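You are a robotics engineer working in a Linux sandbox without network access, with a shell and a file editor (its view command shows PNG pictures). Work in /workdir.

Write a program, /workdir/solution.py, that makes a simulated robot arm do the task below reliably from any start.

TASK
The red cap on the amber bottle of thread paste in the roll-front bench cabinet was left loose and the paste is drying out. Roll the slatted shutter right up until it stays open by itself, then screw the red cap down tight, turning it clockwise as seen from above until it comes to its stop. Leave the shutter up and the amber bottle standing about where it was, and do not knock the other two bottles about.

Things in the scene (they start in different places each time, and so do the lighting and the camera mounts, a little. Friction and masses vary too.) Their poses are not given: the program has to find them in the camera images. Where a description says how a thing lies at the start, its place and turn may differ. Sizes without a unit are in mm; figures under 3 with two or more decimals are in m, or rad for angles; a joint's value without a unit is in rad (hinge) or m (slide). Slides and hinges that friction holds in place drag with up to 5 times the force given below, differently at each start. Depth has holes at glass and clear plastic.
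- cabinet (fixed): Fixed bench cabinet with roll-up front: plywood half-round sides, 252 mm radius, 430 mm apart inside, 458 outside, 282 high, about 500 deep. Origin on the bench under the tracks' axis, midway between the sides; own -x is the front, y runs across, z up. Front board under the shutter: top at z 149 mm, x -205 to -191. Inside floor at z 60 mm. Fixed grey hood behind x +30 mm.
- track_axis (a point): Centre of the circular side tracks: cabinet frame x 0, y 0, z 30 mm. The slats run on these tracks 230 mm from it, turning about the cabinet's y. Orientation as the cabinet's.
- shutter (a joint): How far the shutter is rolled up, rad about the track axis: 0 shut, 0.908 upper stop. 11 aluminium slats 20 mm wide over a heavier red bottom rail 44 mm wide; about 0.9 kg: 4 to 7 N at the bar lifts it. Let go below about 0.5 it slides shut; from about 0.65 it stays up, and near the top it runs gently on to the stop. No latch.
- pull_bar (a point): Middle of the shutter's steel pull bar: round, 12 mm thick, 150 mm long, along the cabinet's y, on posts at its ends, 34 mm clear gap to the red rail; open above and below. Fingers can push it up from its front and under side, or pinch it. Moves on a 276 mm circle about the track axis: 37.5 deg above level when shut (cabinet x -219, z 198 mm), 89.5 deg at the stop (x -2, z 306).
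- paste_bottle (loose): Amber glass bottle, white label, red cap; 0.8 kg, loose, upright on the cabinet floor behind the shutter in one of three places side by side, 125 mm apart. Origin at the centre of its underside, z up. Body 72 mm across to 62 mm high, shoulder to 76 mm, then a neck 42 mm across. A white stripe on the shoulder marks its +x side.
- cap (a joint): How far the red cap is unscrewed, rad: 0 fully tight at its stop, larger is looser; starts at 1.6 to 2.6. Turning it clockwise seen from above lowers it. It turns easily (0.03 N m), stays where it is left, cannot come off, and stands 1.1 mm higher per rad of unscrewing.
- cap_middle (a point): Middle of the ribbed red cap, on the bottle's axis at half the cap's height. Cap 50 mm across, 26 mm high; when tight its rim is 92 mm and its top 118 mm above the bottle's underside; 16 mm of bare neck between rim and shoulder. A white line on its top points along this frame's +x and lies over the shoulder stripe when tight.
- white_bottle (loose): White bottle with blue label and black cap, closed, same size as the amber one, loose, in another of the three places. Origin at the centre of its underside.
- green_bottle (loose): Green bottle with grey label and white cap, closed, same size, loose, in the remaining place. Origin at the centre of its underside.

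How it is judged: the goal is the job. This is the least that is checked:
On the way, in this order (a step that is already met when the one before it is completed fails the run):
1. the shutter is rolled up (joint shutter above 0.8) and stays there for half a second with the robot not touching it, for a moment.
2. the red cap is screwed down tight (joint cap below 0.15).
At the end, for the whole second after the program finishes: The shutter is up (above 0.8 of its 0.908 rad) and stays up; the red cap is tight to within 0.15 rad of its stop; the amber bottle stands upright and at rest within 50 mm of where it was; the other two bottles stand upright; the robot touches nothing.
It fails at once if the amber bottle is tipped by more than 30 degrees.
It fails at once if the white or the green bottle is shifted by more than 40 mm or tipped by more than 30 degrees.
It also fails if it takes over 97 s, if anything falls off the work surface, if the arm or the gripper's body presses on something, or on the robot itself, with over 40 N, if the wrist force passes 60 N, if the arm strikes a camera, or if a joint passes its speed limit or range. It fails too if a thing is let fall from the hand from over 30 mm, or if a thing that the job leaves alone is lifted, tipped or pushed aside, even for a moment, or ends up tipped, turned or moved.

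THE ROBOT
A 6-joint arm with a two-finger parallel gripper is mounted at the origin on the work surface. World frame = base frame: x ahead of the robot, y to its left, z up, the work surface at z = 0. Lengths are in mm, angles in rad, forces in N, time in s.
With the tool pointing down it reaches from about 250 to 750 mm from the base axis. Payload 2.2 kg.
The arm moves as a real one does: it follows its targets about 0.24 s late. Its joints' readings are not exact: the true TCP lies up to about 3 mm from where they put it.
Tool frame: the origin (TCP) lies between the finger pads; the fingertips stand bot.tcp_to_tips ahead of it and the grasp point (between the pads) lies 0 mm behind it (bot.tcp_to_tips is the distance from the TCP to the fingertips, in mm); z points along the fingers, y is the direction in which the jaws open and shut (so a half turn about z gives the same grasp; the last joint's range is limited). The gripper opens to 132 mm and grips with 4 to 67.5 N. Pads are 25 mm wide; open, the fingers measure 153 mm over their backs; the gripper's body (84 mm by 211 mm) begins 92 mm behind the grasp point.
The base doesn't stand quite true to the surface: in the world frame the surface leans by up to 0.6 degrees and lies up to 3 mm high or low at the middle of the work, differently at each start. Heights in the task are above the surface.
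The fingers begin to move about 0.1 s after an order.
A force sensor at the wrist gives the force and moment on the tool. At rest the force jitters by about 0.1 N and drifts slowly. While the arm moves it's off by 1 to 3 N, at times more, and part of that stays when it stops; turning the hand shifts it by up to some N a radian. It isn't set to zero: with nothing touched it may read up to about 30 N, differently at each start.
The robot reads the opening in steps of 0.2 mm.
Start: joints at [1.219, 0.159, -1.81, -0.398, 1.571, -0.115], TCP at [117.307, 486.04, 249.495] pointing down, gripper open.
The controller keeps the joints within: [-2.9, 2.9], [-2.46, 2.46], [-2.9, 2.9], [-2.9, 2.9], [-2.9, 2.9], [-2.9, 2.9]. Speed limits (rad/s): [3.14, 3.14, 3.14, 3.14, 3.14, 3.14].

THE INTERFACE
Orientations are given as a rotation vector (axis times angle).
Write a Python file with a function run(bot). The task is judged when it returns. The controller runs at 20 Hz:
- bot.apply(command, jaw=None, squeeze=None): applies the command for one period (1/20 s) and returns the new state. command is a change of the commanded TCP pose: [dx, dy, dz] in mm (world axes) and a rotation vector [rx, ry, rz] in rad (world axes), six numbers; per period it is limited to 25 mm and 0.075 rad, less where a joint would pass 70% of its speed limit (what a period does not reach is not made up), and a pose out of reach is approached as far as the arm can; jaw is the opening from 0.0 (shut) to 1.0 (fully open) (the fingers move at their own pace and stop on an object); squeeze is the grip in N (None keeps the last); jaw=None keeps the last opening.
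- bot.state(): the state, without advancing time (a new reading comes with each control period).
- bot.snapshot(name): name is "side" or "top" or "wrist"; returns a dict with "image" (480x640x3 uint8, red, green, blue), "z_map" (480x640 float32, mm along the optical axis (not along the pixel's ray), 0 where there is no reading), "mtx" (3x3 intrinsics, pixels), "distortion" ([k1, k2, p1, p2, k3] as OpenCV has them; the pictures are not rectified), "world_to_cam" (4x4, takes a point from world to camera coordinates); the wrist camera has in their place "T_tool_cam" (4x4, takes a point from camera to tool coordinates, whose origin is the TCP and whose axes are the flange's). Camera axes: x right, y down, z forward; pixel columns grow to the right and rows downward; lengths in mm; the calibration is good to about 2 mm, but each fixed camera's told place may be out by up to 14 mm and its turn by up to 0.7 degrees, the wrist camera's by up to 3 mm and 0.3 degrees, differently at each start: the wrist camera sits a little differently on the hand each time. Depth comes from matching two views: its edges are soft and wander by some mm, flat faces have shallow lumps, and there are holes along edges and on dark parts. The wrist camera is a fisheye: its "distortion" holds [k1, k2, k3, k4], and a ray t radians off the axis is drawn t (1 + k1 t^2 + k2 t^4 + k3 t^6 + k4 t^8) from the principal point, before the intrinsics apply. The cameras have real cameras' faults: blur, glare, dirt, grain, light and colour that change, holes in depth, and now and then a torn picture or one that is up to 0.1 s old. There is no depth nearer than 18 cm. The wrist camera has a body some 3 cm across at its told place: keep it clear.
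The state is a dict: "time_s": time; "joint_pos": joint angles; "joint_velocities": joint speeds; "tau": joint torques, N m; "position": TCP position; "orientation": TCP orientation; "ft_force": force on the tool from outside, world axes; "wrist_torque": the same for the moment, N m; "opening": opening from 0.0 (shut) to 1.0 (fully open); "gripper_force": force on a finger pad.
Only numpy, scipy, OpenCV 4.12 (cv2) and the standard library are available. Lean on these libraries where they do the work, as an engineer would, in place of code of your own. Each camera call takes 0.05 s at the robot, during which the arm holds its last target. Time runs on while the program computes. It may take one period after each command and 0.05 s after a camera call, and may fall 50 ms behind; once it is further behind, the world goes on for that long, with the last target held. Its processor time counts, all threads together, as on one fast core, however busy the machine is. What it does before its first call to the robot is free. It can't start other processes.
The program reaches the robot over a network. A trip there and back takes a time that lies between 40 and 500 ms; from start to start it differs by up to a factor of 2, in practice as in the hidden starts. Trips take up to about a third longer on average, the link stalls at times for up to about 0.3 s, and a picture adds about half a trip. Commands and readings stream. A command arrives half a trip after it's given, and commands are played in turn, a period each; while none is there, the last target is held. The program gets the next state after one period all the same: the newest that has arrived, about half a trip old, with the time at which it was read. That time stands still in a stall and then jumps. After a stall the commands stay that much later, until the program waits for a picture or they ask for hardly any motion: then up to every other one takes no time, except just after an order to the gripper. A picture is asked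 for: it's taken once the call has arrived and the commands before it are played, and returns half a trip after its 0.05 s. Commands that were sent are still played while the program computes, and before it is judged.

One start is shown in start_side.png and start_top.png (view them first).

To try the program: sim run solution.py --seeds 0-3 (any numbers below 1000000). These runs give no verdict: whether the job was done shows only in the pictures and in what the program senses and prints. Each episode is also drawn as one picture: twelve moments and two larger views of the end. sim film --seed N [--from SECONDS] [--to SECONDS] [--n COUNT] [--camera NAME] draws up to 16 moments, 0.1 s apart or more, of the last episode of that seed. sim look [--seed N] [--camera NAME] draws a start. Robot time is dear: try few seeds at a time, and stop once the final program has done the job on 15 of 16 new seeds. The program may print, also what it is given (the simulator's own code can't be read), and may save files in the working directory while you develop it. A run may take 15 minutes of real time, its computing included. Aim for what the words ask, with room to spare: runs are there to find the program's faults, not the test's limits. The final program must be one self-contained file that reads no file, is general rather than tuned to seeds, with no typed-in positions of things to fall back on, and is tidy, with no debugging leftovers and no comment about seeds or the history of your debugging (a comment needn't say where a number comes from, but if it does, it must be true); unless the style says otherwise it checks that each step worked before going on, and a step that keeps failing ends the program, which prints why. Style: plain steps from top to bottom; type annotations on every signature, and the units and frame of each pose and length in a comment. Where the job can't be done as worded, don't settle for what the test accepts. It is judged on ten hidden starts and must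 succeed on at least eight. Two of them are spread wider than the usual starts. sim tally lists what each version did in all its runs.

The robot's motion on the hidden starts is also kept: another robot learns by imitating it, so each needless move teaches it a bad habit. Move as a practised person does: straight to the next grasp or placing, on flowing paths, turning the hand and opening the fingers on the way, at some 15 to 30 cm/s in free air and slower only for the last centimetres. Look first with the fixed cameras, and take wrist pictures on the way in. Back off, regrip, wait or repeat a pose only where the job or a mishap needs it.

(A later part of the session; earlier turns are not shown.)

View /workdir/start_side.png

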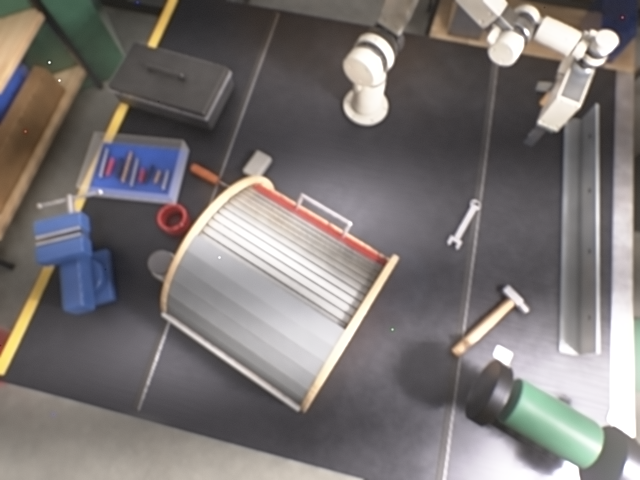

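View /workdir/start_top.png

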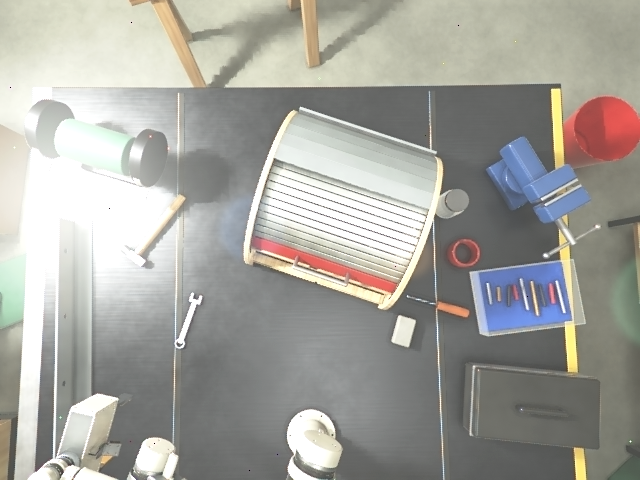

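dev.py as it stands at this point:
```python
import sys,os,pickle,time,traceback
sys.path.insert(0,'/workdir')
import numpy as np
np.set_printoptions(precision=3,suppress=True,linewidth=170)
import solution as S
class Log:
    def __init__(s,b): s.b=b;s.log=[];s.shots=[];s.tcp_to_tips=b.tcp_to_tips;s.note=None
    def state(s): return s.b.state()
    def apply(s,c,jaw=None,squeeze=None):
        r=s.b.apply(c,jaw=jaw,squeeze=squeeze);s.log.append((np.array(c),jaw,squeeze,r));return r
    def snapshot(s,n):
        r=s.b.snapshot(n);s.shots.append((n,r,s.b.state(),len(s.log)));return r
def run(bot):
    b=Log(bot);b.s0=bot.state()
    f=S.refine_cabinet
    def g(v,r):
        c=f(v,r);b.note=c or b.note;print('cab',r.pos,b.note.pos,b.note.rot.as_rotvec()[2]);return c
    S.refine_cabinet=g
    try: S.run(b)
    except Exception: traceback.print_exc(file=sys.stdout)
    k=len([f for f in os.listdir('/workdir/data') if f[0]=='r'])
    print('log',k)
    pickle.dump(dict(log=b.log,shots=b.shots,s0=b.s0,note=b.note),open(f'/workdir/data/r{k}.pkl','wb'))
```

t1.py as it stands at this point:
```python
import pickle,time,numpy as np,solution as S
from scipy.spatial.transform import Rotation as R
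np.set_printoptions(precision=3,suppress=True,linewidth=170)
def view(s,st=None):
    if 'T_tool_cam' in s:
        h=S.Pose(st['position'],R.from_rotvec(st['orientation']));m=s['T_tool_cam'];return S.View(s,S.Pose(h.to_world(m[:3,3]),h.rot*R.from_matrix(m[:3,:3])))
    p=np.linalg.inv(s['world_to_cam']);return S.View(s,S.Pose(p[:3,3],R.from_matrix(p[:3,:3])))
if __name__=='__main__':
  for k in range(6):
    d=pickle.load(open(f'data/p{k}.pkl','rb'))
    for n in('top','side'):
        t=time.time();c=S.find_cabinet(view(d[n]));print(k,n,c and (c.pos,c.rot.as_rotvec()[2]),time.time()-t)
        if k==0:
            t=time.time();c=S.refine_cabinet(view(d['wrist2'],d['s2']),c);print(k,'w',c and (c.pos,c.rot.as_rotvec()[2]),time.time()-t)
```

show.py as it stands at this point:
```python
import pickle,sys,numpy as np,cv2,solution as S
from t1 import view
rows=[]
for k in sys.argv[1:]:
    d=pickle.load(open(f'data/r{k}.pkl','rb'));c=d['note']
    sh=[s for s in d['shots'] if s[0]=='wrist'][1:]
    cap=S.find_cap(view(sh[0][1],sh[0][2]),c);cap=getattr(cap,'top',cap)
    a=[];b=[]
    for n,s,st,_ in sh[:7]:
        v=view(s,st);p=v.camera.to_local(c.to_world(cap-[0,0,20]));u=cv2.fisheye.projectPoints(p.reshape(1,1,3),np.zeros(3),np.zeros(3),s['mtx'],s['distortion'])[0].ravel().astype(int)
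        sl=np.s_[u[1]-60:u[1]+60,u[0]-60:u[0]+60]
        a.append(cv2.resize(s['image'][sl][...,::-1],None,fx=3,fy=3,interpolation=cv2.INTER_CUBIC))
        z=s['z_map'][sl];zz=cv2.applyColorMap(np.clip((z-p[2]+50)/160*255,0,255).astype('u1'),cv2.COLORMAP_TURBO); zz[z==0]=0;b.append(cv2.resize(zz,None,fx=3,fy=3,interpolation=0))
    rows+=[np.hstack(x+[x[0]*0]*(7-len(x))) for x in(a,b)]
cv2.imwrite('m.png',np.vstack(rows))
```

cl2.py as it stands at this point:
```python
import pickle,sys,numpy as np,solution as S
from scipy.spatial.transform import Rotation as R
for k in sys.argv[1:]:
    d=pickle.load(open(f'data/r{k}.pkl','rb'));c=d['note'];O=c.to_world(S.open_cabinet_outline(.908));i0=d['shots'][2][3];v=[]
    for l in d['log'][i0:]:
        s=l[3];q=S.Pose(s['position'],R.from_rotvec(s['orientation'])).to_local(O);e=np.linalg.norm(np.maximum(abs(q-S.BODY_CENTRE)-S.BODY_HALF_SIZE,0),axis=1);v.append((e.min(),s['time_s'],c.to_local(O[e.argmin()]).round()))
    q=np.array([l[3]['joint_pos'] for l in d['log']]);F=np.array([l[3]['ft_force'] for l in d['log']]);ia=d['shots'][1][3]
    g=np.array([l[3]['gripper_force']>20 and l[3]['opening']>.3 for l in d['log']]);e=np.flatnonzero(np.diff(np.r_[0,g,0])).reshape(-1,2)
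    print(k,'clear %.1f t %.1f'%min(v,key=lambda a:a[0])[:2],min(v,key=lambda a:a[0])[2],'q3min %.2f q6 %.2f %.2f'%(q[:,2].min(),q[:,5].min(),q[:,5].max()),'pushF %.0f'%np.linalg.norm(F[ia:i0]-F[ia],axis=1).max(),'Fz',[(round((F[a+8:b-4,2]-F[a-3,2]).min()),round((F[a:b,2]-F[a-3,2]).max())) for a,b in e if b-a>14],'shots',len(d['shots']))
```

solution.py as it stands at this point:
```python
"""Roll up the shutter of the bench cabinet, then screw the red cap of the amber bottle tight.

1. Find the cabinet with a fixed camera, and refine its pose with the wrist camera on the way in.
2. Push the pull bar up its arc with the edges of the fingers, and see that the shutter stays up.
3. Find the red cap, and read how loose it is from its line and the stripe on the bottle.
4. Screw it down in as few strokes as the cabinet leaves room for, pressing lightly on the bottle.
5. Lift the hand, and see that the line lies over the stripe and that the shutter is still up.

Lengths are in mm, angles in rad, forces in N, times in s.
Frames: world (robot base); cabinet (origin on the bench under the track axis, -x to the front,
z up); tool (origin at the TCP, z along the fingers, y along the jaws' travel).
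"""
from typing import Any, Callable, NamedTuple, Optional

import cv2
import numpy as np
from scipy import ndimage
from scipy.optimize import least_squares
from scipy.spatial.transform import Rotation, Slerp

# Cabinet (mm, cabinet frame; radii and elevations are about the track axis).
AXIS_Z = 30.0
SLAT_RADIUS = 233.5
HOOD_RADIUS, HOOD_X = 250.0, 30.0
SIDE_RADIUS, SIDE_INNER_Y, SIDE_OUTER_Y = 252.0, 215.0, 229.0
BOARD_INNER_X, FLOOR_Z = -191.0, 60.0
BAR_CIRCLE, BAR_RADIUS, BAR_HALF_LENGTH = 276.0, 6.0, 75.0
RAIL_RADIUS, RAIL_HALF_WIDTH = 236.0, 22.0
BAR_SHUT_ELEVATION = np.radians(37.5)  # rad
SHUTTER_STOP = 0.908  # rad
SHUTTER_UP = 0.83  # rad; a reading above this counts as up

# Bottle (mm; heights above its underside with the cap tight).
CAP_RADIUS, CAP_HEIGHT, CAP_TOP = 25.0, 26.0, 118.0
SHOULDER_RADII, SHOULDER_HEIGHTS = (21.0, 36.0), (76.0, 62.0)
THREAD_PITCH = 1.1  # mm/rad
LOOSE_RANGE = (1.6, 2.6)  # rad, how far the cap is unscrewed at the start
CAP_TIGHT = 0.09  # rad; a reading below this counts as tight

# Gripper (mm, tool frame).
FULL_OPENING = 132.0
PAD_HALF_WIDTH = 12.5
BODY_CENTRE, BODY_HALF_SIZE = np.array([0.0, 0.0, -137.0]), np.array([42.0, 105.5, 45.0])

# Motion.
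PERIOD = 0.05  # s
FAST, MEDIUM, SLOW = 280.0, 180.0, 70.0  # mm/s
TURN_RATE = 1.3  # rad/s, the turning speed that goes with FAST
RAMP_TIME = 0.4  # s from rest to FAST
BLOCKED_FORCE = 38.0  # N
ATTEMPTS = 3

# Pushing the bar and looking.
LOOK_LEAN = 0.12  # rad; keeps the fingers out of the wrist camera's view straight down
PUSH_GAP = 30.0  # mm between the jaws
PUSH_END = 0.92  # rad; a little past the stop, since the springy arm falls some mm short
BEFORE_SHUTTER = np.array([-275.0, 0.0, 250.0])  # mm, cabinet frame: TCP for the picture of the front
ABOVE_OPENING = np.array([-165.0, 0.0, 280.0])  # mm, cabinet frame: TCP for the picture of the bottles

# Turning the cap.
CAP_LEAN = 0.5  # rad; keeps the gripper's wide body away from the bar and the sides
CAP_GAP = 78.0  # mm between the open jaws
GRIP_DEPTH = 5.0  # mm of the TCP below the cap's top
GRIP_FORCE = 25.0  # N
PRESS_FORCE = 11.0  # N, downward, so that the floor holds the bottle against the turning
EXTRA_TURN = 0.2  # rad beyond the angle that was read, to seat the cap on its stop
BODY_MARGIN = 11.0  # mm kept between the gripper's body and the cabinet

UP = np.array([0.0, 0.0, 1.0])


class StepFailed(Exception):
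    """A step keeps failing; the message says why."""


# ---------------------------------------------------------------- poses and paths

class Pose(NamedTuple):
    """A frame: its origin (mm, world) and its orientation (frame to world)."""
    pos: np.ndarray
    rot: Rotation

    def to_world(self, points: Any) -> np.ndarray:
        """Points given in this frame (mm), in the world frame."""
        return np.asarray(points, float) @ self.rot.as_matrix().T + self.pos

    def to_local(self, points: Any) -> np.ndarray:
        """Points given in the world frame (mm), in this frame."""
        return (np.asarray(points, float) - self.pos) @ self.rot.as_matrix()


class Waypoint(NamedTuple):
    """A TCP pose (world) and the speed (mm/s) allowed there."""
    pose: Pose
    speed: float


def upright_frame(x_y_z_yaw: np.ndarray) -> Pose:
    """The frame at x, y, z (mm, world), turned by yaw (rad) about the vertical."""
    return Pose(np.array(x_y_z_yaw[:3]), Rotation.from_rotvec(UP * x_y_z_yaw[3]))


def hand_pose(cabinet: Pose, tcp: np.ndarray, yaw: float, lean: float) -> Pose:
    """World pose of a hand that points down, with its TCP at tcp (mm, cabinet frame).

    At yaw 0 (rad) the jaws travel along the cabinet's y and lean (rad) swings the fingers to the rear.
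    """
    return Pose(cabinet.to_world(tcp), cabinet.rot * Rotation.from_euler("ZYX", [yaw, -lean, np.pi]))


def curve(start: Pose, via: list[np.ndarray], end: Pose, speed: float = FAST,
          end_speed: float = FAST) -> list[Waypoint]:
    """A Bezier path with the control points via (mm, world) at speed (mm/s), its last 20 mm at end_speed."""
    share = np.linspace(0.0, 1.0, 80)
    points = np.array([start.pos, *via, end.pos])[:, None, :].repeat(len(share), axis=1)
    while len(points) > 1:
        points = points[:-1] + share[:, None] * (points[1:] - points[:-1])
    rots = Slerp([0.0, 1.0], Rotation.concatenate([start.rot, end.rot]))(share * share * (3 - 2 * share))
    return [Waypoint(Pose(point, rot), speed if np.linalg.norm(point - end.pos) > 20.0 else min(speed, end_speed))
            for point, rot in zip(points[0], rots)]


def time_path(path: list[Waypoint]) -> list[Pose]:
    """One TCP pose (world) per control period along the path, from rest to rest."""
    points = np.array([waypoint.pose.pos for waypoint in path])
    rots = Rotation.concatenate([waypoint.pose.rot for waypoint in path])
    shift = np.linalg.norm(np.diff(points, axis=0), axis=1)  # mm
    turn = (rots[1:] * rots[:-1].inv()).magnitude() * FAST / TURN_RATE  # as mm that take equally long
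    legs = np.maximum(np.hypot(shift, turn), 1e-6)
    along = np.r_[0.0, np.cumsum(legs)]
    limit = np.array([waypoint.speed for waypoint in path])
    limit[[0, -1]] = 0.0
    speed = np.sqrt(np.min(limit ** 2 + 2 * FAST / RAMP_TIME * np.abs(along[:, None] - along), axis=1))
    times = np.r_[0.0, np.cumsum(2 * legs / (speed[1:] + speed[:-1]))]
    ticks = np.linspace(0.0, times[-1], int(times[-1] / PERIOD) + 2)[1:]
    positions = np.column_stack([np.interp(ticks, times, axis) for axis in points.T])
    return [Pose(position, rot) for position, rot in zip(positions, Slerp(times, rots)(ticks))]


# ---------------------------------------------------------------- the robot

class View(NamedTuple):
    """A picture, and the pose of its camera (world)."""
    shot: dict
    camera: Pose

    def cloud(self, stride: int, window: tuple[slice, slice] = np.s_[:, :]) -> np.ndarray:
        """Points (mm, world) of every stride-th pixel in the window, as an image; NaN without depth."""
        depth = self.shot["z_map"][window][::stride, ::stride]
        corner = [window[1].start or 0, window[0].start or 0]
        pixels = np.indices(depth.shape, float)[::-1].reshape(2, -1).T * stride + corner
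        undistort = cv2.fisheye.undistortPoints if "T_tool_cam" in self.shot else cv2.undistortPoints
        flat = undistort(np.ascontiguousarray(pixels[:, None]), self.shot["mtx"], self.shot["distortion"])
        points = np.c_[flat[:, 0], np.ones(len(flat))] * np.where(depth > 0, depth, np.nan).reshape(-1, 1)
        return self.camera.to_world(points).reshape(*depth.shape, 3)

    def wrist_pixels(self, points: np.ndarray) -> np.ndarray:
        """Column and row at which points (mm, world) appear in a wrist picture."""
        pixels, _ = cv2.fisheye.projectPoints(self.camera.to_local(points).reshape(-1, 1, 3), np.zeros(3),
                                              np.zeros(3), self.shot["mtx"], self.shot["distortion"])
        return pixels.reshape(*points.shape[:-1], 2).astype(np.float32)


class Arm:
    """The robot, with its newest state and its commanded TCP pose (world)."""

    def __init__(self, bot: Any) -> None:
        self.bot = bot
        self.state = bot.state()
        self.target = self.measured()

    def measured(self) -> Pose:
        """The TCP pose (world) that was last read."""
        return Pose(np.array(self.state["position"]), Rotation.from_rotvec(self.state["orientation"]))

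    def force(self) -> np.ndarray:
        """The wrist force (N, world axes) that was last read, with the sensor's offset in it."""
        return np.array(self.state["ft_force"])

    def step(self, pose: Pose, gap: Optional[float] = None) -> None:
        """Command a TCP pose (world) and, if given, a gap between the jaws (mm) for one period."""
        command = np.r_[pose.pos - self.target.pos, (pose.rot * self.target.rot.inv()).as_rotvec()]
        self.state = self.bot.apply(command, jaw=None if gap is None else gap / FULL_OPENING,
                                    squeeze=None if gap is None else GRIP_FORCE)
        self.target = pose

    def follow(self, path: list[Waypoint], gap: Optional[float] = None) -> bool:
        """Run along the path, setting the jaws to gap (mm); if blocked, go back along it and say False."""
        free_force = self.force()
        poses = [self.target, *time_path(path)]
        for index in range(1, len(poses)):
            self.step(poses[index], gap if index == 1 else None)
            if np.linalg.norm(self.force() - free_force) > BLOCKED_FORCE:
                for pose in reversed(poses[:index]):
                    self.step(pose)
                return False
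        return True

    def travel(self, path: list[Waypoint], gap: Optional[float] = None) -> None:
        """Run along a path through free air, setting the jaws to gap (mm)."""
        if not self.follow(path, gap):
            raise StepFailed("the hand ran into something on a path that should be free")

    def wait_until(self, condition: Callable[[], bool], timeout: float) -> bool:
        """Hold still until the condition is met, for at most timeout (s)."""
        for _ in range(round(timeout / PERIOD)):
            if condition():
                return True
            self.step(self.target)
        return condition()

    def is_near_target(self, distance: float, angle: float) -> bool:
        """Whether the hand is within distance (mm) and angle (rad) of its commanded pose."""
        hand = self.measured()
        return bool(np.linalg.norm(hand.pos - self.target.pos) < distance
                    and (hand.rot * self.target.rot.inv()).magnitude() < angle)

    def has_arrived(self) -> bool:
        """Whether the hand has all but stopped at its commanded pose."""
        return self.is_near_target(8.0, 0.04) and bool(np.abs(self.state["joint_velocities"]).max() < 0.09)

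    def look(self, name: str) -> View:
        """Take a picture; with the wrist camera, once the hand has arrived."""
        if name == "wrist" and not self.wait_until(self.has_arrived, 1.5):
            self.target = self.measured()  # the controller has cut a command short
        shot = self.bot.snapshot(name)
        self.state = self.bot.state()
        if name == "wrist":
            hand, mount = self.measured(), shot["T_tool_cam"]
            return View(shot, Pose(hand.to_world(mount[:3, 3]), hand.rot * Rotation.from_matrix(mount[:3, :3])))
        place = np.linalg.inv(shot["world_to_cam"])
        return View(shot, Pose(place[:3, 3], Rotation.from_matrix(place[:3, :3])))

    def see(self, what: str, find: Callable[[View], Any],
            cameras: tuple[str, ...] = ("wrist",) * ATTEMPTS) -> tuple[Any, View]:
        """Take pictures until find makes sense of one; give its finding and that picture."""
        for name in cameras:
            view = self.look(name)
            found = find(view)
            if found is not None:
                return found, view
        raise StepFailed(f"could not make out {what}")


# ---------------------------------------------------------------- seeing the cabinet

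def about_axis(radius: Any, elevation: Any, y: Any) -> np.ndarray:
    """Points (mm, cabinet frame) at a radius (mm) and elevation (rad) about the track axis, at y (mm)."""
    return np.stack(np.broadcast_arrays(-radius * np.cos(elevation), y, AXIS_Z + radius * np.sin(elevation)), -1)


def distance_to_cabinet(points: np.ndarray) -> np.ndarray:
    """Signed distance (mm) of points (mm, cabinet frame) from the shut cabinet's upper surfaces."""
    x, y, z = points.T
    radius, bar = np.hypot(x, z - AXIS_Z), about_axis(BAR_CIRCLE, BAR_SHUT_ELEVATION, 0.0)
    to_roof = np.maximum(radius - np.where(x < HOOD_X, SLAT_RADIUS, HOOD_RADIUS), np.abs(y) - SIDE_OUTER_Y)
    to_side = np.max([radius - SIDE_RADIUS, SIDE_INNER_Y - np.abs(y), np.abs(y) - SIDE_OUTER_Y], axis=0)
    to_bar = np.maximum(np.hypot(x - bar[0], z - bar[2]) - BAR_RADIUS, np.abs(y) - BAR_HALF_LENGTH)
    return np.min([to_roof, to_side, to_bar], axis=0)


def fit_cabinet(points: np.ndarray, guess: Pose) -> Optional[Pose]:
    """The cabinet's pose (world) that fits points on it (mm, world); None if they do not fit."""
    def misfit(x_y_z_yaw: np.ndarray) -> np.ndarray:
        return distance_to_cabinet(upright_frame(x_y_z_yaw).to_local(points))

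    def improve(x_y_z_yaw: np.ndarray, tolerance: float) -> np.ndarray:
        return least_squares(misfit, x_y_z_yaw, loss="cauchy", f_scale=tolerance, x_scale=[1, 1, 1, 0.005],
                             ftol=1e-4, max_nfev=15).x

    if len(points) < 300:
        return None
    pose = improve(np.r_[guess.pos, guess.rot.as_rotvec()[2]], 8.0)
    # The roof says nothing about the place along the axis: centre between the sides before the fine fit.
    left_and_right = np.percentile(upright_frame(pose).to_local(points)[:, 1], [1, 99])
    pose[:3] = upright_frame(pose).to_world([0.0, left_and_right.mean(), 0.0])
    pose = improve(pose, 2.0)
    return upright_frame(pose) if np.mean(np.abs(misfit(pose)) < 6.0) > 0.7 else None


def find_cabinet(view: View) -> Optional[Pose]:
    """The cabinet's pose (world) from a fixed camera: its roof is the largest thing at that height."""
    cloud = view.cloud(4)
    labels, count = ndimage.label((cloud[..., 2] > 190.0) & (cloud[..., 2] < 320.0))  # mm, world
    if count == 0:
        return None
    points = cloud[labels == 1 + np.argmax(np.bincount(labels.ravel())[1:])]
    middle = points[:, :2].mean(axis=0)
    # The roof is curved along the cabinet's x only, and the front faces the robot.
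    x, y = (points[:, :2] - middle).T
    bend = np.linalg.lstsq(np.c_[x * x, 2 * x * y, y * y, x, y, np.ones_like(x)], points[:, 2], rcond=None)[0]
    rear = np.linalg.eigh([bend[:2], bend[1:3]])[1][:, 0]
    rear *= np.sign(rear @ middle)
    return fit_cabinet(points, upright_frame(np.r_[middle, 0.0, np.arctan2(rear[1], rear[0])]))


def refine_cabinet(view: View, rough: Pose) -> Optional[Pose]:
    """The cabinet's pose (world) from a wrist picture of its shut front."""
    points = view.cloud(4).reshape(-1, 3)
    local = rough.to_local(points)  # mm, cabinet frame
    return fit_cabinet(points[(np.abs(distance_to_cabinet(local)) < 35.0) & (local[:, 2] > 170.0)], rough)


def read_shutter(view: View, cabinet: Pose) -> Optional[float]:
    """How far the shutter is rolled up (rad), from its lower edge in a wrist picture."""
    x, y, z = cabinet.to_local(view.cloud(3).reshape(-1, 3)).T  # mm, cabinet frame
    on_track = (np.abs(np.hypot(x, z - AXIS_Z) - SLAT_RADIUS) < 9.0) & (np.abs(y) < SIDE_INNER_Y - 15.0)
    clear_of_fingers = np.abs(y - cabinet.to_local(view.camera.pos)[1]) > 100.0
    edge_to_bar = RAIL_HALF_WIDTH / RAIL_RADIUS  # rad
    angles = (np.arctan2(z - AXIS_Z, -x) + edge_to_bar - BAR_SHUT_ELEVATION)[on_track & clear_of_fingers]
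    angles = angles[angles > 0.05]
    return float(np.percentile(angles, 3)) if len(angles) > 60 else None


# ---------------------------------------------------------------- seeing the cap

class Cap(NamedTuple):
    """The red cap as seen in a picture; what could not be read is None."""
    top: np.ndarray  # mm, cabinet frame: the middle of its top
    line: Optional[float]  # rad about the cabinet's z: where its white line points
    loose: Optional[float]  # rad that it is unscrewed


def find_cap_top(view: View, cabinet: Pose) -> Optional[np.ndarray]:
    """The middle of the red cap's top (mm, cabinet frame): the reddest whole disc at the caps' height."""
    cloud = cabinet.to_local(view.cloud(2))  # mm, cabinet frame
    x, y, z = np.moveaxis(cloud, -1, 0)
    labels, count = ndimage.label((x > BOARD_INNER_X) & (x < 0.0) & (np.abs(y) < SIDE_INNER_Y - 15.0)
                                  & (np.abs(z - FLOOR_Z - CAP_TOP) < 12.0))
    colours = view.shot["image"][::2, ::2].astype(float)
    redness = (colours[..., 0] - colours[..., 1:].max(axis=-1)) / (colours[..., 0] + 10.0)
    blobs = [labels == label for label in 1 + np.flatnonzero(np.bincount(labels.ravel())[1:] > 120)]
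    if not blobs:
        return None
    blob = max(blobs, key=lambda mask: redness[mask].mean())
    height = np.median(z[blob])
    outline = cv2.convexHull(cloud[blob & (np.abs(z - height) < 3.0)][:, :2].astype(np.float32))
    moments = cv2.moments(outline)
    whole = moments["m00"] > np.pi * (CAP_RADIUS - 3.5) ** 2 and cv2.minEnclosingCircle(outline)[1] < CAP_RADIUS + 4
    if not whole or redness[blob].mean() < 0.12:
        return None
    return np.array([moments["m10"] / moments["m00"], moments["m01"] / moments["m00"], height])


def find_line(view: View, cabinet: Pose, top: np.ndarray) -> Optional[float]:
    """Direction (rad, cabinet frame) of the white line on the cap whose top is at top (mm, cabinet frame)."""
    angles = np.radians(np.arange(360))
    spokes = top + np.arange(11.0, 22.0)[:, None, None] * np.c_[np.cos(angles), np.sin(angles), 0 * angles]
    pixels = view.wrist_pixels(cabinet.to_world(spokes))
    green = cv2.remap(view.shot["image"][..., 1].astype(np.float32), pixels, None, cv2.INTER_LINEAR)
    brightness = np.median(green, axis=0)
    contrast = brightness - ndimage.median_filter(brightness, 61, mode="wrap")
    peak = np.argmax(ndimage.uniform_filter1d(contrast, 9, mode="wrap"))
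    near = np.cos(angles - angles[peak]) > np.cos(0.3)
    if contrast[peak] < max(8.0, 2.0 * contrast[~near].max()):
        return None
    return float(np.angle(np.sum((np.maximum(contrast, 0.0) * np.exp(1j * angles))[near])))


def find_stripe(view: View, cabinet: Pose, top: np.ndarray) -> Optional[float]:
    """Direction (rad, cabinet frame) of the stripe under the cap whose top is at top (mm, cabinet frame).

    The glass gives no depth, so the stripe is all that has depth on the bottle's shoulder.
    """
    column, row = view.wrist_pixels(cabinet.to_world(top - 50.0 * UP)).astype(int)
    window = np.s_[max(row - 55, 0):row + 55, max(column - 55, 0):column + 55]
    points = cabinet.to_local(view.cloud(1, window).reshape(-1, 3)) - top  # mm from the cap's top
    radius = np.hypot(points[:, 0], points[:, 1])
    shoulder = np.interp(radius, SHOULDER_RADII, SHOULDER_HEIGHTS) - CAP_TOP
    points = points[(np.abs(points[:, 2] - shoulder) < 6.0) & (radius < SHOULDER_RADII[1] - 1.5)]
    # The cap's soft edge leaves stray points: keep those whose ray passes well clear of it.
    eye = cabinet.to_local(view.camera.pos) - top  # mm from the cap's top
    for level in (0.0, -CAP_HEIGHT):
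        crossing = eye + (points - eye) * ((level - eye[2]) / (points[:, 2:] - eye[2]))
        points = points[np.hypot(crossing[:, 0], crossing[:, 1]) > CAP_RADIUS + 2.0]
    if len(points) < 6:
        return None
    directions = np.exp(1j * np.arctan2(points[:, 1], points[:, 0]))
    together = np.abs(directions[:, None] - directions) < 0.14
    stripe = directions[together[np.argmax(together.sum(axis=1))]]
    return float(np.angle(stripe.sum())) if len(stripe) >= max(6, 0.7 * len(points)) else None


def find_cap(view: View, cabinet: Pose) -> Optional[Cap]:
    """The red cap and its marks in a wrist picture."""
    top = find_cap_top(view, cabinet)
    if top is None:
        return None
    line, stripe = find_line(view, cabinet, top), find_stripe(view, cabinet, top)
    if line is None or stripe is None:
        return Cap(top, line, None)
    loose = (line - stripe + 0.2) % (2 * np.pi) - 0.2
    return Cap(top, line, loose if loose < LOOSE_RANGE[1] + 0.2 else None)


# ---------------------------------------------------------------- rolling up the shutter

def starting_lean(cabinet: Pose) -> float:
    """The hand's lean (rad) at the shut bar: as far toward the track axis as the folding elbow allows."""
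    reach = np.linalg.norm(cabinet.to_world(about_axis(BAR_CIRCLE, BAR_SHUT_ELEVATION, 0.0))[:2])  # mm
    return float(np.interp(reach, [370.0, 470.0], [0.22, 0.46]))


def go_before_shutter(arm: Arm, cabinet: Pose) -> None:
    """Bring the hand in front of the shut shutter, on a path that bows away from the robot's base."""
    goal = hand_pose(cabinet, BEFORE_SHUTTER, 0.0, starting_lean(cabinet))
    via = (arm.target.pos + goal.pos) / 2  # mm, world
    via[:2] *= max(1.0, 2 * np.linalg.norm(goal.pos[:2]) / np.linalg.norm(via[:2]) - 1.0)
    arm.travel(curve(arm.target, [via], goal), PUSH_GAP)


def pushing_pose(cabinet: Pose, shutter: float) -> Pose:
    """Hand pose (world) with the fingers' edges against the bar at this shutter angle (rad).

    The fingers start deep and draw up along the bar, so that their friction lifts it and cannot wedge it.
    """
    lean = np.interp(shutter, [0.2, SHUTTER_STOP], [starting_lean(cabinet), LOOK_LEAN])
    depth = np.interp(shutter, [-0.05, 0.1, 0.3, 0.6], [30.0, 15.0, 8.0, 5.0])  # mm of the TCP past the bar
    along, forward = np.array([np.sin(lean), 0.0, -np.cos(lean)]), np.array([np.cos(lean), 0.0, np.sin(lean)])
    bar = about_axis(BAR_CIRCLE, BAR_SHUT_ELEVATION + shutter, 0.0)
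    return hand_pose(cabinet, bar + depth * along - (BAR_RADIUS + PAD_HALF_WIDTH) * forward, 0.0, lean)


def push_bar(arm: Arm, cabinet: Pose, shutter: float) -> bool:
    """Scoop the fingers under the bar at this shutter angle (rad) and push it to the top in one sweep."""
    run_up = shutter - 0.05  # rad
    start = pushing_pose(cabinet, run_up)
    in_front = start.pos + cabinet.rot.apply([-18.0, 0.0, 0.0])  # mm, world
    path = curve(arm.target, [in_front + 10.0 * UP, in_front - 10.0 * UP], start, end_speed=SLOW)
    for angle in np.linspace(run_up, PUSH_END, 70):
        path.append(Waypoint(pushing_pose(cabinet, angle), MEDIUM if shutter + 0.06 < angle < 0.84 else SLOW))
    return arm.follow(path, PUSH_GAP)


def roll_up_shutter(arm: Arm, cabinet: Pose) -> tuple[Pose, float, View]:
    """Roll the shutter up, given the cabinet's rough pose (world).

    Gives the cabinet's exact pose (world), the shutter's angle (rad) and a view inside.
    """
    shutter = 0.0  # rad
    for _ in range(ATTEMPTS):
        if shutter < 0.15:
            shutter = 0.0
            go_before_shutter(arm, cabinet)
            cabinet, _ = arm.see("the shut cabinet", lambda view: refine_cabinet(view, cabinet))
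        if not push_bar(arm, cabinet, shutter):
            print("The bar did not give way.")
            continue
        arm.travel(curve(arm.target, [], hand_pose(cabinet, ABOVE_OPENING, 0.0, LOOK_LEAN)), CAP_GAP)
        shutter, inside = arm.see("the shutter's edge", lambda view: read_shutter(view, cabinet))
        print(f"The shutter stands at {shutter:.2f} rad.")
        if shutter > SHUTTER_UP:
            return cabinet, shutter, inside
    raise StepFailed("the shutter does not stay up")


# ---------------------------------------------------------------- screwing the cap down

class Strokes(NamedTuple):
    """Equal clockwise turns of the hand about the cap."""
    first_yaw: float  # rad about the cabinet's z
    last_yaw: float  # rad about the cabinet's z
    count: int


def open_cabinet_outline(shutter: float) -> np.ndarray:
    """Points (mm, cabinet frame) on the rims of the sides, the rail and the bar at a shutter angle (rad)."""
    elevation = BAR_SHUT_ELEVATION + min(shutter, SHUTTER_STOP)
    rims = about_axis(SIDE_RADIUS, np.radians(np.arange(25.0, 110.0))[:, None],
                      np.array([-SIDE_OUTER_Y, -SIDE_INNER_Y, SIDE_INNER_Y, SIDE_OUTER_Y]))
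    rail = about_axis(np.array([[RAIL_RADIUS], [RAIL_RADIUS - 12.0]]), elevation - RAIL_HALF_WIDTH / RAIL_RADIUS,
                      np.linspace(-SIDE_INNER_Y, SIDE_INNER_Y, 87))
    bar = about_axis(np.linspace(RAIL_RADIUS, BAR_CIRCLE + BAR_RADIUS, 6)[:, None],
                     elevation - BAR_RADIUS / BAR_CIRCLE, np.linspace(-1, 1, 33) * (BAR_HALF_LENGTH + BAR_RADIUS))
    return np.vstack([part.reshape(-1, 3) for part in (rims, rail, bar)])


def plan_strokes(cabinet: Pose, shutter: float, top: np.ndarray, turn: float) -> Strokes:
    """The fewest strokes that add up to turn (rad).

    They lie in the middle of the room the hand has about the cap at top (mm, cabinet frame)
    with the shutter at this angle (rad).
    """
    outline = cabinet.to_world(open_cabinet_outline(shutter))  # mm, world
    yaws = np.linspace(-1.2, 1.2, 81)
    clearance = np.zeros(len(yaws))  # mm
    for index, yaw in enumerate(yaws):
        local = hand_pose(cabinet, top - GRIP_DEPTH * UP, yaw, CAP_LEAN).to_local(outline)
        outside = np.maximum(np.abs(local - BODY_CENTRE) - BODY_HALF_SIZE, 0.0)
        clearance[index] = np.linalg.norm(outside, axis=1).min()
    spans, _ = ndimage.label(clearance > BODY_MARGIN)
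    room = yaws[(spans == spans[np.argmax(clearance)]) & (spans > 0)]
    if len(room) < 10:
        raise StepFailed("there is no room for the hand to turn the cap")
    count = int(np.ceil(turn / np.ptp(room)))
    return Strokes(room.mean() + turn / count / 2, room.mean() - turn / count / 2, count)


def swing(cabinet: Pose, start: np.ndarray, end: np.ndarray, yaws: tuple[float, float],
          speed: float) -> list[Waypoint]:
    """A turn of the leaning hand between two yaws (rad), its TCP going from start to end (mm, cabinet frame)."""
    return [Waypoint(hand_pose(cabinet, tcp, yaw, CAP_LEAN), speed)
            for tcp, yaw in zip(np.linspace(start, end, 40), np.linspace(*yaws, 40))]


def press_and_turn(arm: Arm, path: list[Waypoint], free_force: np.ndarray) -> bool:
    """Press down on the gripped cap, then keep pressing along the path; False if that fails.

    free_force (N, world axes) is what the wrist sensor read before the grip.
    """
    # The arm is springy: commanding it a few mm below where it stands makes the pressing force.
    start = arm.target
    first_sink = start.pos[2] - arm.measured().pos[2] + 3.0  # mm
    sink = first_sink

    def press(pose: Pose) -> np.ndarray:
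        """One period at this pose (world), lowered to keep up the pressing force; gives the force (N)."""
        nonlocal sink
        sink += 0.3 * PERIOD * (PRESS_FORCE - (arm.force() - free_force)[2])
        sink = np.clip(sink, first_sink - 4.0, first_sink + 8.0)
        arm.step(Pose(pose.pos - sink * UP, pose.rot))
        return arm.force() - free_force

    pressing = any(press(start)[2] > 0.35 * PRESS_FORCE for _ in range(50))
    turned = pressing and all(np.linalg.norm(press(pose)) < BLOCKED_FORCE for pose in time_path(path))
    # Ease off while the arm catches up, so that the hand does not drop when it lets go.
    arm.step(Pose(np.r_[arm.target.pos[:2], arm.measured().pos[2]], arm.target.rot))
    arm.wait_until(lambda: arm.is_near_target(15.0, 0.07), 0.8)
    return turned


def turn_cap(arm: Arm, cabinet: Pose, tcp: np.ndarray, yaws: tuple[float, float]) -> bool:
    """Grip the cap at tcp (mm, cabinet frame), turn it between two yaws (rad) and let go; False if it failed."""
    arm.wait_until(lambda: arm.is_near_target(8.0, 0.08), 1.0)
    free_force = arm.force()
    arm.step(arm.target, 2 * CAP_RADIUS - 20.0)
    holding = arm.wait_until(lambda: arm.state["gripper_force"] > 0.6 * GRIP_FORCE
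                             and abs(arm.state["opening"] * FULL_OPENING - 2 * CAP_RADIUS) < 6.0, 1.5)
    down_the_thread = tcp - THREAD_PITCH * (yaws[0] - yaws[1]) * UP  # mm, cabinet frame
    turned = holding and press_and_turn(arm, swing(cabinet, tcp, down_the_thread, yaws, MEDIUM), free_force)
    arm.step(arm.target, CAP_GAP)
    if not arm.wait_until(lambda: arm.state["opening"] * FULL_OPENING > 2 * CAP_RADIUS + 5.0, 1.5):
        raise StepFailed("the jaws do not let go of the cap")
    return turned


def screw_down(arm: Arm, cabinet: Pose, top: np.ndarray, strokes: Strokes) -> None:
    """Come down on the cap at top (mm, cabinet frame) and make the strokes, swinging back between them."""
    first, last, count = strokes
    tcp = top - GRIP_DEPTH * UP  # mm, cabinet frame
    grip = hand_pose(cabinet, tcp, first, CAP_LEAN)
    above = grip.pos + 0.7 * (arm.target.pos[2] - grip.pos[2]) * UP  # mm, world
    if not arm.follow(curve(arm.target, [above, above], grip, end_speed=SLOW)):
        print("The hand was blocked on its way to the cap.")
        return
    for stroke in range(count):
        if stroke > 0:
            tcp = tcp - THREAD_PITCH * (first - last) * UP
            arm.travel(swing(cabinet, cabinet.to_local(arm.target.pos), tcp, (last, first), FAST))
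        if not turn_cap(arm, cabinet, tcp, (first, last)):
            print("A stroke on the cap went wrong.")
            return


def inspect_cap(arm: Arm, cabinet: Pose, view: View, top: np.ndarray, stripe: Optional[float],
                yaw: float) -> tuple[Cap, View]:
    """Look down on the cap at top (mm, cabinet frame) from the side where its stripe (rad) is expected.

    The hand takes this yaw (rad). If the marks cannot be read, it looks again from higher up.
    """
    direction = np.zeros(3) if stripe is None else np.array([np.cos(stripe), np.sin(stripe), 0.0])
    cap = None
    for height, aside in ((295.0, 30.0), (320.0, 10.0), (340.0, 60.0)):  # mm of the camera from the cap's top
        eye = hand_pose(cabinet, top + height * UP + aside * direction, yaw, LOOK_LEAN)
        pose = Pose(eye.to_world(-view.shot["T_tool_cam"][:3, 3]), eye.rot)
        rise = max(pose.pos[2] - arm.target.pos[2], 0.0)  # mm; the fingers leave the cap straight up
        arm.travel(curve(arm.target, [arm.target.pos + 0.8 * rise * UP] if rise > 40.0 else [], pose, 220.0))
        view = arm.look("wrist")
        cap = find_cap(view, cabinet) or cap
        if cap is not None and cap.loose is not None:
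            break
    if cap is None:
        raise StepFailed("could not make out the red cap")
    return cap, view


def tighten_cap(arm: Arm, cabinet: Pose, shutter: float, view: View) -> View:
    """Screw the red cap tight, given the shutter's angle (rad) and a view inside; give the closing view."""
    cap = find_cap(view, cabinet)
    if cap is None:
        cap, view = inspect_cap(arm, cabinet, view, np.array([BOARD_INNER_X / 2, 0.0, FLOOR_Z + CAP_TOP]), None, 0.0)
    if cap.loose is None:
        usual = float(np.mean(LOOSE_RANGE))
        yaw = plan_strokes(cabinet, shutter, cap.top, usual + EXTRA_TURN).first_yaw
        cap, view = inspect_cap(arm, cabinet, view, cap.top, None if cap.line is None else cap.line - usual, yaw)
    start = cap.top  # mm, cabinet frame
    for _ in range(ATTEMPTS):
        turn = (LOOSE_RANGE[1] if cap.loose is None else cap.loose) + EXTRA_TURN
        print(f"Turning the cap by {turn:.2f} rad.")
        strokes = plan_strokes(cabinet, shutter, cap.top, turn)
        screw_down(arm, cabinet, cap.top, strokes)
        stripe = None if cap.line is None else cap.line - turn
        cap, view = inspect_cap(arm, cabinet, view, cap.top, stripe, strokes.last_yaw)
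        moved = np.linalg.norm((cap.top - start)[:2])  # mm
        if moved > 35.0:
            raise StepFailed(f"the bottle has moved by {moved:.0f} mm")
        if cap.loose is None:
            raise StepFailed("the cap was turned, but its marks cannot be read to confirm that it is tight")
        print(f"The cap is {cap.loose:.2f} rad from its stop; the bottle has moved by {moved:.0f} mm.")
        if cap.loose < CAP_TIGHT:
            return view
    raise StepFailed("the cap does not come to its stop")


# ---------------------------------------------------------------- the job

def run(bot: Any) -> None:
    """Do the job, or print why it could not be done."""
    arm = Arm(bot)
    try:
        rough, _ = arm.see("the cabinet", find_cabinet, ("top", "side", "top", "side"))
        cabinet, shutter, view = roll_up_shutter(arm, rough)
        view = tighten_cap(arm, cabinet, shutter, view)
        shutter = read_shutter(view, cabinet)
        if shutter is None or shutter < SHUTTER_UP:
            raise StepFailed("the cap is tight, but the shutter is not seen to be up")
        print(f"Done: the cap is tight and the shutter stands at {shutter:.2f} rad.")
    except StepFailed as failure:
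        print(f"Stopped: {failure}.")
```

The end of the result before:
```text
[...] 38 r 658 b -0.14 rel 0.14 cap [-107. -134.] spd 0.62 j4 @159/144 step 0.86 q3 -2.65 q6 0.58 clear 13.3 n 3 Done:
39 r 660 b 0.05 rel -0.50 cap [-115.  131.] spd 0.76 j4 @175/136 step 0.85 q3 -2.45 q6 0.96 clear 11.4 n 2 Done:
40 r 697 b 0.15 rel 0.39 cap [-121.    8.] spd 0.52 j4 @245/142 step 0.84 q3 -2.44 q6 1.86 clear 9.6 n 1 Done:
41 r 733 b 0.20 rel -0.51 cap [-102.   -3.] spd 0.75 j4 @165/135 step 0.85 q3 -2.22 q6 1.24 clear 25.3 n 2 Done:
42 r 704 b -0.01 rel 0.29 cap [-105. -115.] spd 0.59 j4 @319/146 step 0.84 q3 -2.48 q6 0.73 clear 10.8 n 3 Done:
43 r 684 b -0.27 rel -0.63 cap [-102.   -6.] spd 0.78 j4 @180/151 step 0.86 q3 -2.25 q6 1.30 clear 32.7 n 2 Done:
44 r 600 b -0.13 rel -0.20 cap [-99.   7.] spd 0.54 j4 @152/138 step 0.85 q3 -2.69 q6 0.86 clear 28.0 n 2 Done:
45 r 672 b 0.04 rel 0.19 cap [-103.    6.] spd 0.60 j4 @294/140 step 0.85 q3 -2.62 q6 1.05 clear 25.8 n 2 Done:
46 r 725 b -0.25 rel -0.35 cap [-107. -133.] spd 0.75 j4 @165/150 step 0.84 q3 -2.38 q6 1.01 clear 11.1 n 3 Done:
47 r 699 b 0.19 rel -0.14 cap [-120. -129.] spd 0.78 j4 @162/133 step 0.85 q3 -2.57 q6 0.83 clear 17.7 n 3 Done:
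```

```bash
cd /workdir; python3 - <<'E'
s=open('solution.py').read()
def rep(a,b):
    global s
    assert s.count(a)>=1,a
    s=s.replace(a,b)
rep("    turn = (rots[1:] * rots[:-1].inv()).magnitude() * FAST / TURN_RATE  # as mm that take equally long\n","    turn = FAST * np.linalg.norm((rots[1:] * rots[:-1].inv()).as_rotvec() / TURN_RATES, axis=1)  # equivalent mm\n")
rep("TURN_RATE = 1.3  # rad/s, the turning speed that goes with FAST","TURN_RATES = np.array([0.6, 0.6, 1.3])  # rad/s about the world's axes that go with FAST; tilting is hard on the wrist")
rep("pose, 220.0))","pose, 240.0))")
rep("grip, end_speed=SLOW)","grip, 240.0, SLOW)")
rep("(share * share * (3 - 2 * share))","(eased)")
rep("    rots = Slerp([0.0, 1.0]","    eased = np.clip(share ** 3 * (10 - 15 * share + 6 * share ** 2), 0.0, 1.0)  # most of the turn is mid-way\n    rots = Slerp([0.0, 1.0]")
open('solution.py','w').write(s)
E
python3 off.py | awk '{print}' | sed 's/.*spd/spd/' | sort -k2 -n | tail -8;python3 off.py | sed 's/.*clear/clear/' | sort -k2 -n | head -5
cat > fold.py <<'E'
import sys;sys.path.insert(0,'/workdir')
import numpy as np,solution as S
np.set_printoptions(precision=2,suppress=True,linewidth=170)
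def run(bot):
    a=S.Arm(bot);f=S.upright_frame(np.array([0,0,0,1.33]))
    for r,l in((400,.25),(370,.25),(350,.25),(335,.25),(320,.25)):
        a.follow(S.curve(a.target,[],S.hand_pose(f,np.array([r,0,150.]),0,l),150.));a.wait_until(lambda:False,.7)
        print(r,a.state['joint_pos'],a.state['tau'],a.measured().pos-a.target.pos)
E
sim run fold.py --seeds 1
```

```text
spd 0.51 j4 @64/141 step 0.85 q3 -2.69 q6 0.86 clear 28.0 n 2 Done:
spd 0.51 j4 @68/146 step 0.58 q3 -2.65 q6 1.58 clear 17.0 n 1 Done:
spd 0.52 j4 @61/138 step 0.72 q3 -2.71 q6 1.30 clear 16.0 n 1 Done:
spd 0.52 j4 @70/150 step 0.86 q3 -2.65 q6 0.58 clear 13.3 n 3 Done:
spd 0.53 j4 @184/148 step 0.84 q3 -2.60 q6 1.12 clear 14.6 n 3 Done:
spd 0.54 j4 @64/142 step 0.85 q3 -2.69 q6 0.66 clear 43.6 n 2 Done:
spd 0.55 j4 @152/129 step 0.86 q3 -2.64 q6 1.12 clear 10.3 n 3 Done:
spd 0.55 j4 @329/145 step 0.86 q3 -2.62 q6 1.35 clear 13.1 n 3 Done:
clear 7.2 n 2 Done:
clear 8.9 n 2 Done:
clear 9.6 n 1 Done:
clear 9.7 n 1 Done:
clear 9.9 n 2 Done:
seed 1: ran (7.82 s)
  peaks (forces smoothed over 0.04 s; joint_speed as a share of its limit): {'wrist_N': 1.09, 'joint_speed': 0.27}
  printed:
    400 [ 1.16  0.11 -2.57 -1.36  1.61 -0.16] [-5.4   0.02  2.75 -4.9   0.63 -0.72] [0.23 0.94 1.53]
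    370 [ 1.14  0.04 -2.66 -1.38  1.62 -0.18] [ -5.41 -18.63   2.57  -4.9    0.63  -0.68] [0.23 0.61 0.85]
    350 [ 1.13 -0.01 -2.72 -1.38  1.62 -0.19] [ -5.4  -17.24   2.56  -4.94   0.63  -0.73] [0.22 0.58 0.87]
    335 [ 1.12 -0.06 -2.76 -1.38  1.62 -0.2 ] [ -5.36 -16.14   2.6   -1.77   0.63  -0.68] [0.3  0.74 1.09]
    320 [ 1.11 -0.11 -2.79 -1.36  1.63 -0.22] [ -5.38 -14.92   2.68  -1.76   0.65  -0.7 ] [0.22 0.57 0.88]
seed 1 drawn, picture: /workdir/pics/film_20_1.png
1 run
```

```bash
cd /workdir; python3 - <<'E'
s=open('solution.py').read()
def rep(a,b):
    global s
    assert s.count(a)>=1,a
    s=s.replace(a,b)
rep("TURN_RATES = np.array([0.6, 0.6, 1.3])  # rad/s about the world's axes that go with FAST; tilting is hard on the wrist","TURN_RATES = np.array([0.6, 0.6, 1.3])  # rad/s about the world's x, y and z that go with FAST")
rep('''        cap, view = inspect_cap(arm, cabinet, view, np.array([BOARD_INNER_X / 2, 0.0, FLOOR_Z + CAP_TOP]), None, 0.0)
''','''        opening = np.array([BOARD_INNER_X / 2, 0.0, FLOOR_Z + CAP_TOP])  # mm, cabinet frame: where to look again
        cap, view = inspect_cap(arm, cabinet, view, opening, None, 0.0)
''')
rep('''    """Look down on the cap at top (mm, cabinet frame) from the side where its stripe (rad) is expected.

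    The hand takes this yaw (rad). If the marks cannot be read, it looks again from higher up.''','''    """Look down at top (mm, cabinet frame) for the cap, from the side where the stripe (rad) is expected.

    The hand takes this yaw (rad); view is an earlier wrist picture, for the camera's mount.
    If the marks cannot be read, it looks again from higher up.''')
open('solution.py','w').write(s)
E
awk 'length>115{print FILENAME": "FNR": "length}' solution.py; sim run dev.py --seeds 10-13; python3 cl2.py 13 14 15 16
cat > nb.py <<'E'
import pickle,sys,numpy as np,solution as S
from scipy import ndimage
from t1 import view
for k in sys.argv[1:]:
    d=pickle.load(open(f'data/r{k}.pkl','rb'));c=d['note']
    for s in(d['shots'][2],d['shots'][-1]):
        q=c.to_local(view(s[1],s[2]).cloud(1));l,n=ndimage.label((abs(q[...,2]-179)<5)&(abs(q[...,0]+110)<60)&(abs(q[...,1])<195))
        print(k,sorted([(q[l==i][:,1].mean().round().item(),q[l==i][:,0].mean().round().item(),int((l==i).sum())) for i in range(1,n+1) if (l==i).sum()>300]))
E
python3 nb.py 9 10 11 12 13 14 15 16; python3 show.py 13 14 15 16; python3 -c "
import cv2;a=cv2.imread('m.png')[:,:1080];cv2.imwrite('m.png',cv2.resize(cv2.hconcat([a[:1440],a[1440:]]),None,fx=.6,fy=.6))"
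```

View /workdir/m.png

```text
solution.py: 340: 116
seed 10: ran (22.61 s)
  peaks (forces smoothed over 0.04 s; joint_speed as a share of its limit): {'wrist_N': 16.86, 'joint_speed': 0.47}
  printed:
    cab [668.585  15.546  -3.459] [664.925  23.183  -0.897] 0.2186432676198031
    The shutter stands at 0.89 rad.
    Turning the cap by 2.15 rad.
    The cap is 0.00 rad from its stop; the bottle has moved by 4 mm.
    Done: the cap is tight and the shutter stands at 0.89 rad.
    log 13
seed 11: ran (25.17 s)
  peaks (forces smoothed over 0.04 s; joint_speed as a share of its limit): {'wrist_N': 26.77, 'joint_speed': 0.46}
  printed:
    cab [606.673  39.32   -2.847] [617.561  40.888  -7.492] -0.2830660388779631
    The shutter stands at 0.90 rad.
    Turning the cap by 2.85 rad.
    The cap is 0.01 rad from its stop; the bottle has moved by 3 mm.
    Done: the cap is tight and the shutter stands at 0.90 rad.
    log 15
seed 12: ran (26.17 s)
  peaks (forces smoothed over 0.04 s; joint_speed as a share of its limit): {'wrist_N': 13.78, 'joint_speed': 0.41}
  printed:
    cab [693.612 182.613   0.949] [688.276 179.969   1.247] -0.10244571442753025
    The shutter stands at 0.91 rad.
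    Turning the cap by 2.73 rad.
    The cap is 0.01 rad from its stop; the bottle has moved by 8 mm.
    Done: the cap is tight and the shutter stands at 0.91 rad.
    log 16
seed 13: ran (24.9 s)
  peaks (forces smoothed over 0.04 s; joint_speed as a share of its limit): {'wrist_N': 23.92, 'joint_speed': 0.46}
  printed:
    cab [665.97   87.666   4.584] [651.589  80.413   1.303] 0.03552825204630451
    The shutter stands at 0.91 rad.
    Turning the cap by 2.66 rad.
    The cap is 0.00 rad from its stop; the bottle has moved by 6 mm.
    Done: the cap is tight and the shutter stands at 0.90 rad.
    log 14
seed 10 drawn, picture: /workdir/pics/film_24_10.png
seed 11 drawn, picture: /workdir/pics/film_24_11.png
seed 12 drawn, picture: /workdir/pics/film_24_12.png
seed 13 drawn, picture: /workdir/pics/film_24_13.png
4 run
13 clear 12.2 t 19.3 [-126.  229.  248.] q3min -2.62 q6 -1.19 0.09 pushF 10 Fz [(7, 15), (-4, 12)] shots 4
14 clear 33.3 t 21.1 [-24.  90. 265.] q3min -2.65 q6 -0.75 0.81 pushF 9 Fz [(9, 23), (-2, 22)] shots 5
15 clear 12.1 t 21.9 [-24. -50. 265.] q3min -2.62 q6 -0.16 1.07 pushF 8 Fz [(8, 25), (8, 24), (7, 24)] shots 5
16 clear 12.8 t 22.9 [-118.  229.  253.] q3min -2.40 q6 -0.42 0.72 pushF 9 Fz [(5, 14), (1, 9), (0, 9)] shots 5
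9 [(-115.0, -121.0, 1505), (2.0, -105.0, 1790), (117.0, -108.0, 1543)]
9 [(-115.0, -119.0, 1026), (4.0, -103.0, 1648), (113.0, -105.0, 1963)]
10 [(-122.0, -118.0, 1578), (7.0, -115.0, 1777), (123.0, -106.0, 1480)]
10 [(-123.0, -116.0, 1864), (2.0, -112.0, 1295)]
11 [(-122.0, -111.0, 1487), (-0.0, -116.0, 1911), (120.0, -109.0, 1463)]
11 [(-123.0, -109.0, 1436), (-3.0, -112.0, 1844), (111.0, -115.0, 614)]
12 [(-120.0, -116.0, 1529), (0.0, -120.0, 1732), (118.0, -108.0, 1454)]
12 [(-127.0, -120.0, 1895)]
13 [(-128.0, -114.0, 1485), (4.0, -112.0, 1840), (120.0, -117.0, 1582)]
13 [(-126.0, -113.0, 811), (9.0, -112.0, 1445), (120.0, -120.0, 1885)]
14 [(-123.0, -118.0, 1528), (7.0, -117.0, 2007), (130.0, -104.0, 1454)]
14 [(-122.0, -120.0, 1427), (2.0, -115.0, 1844), (131.0, -105.0, 1487)]
15 [(-118.0, -106.0, 1658), (5.0, -109.0, 1850), (117.0, -111.0, 1538)]
15 [(-125.0, -105.0, 1916)]
16 [(-122.0, -106.0, 1551), (-2.0, -113.0, 1793), (131.0, -111.0, 1524)]
16 [(-120.0, -105.0, 736), (0.0, -113.0, 1234), (128.0, -114.0, 1823)]
```

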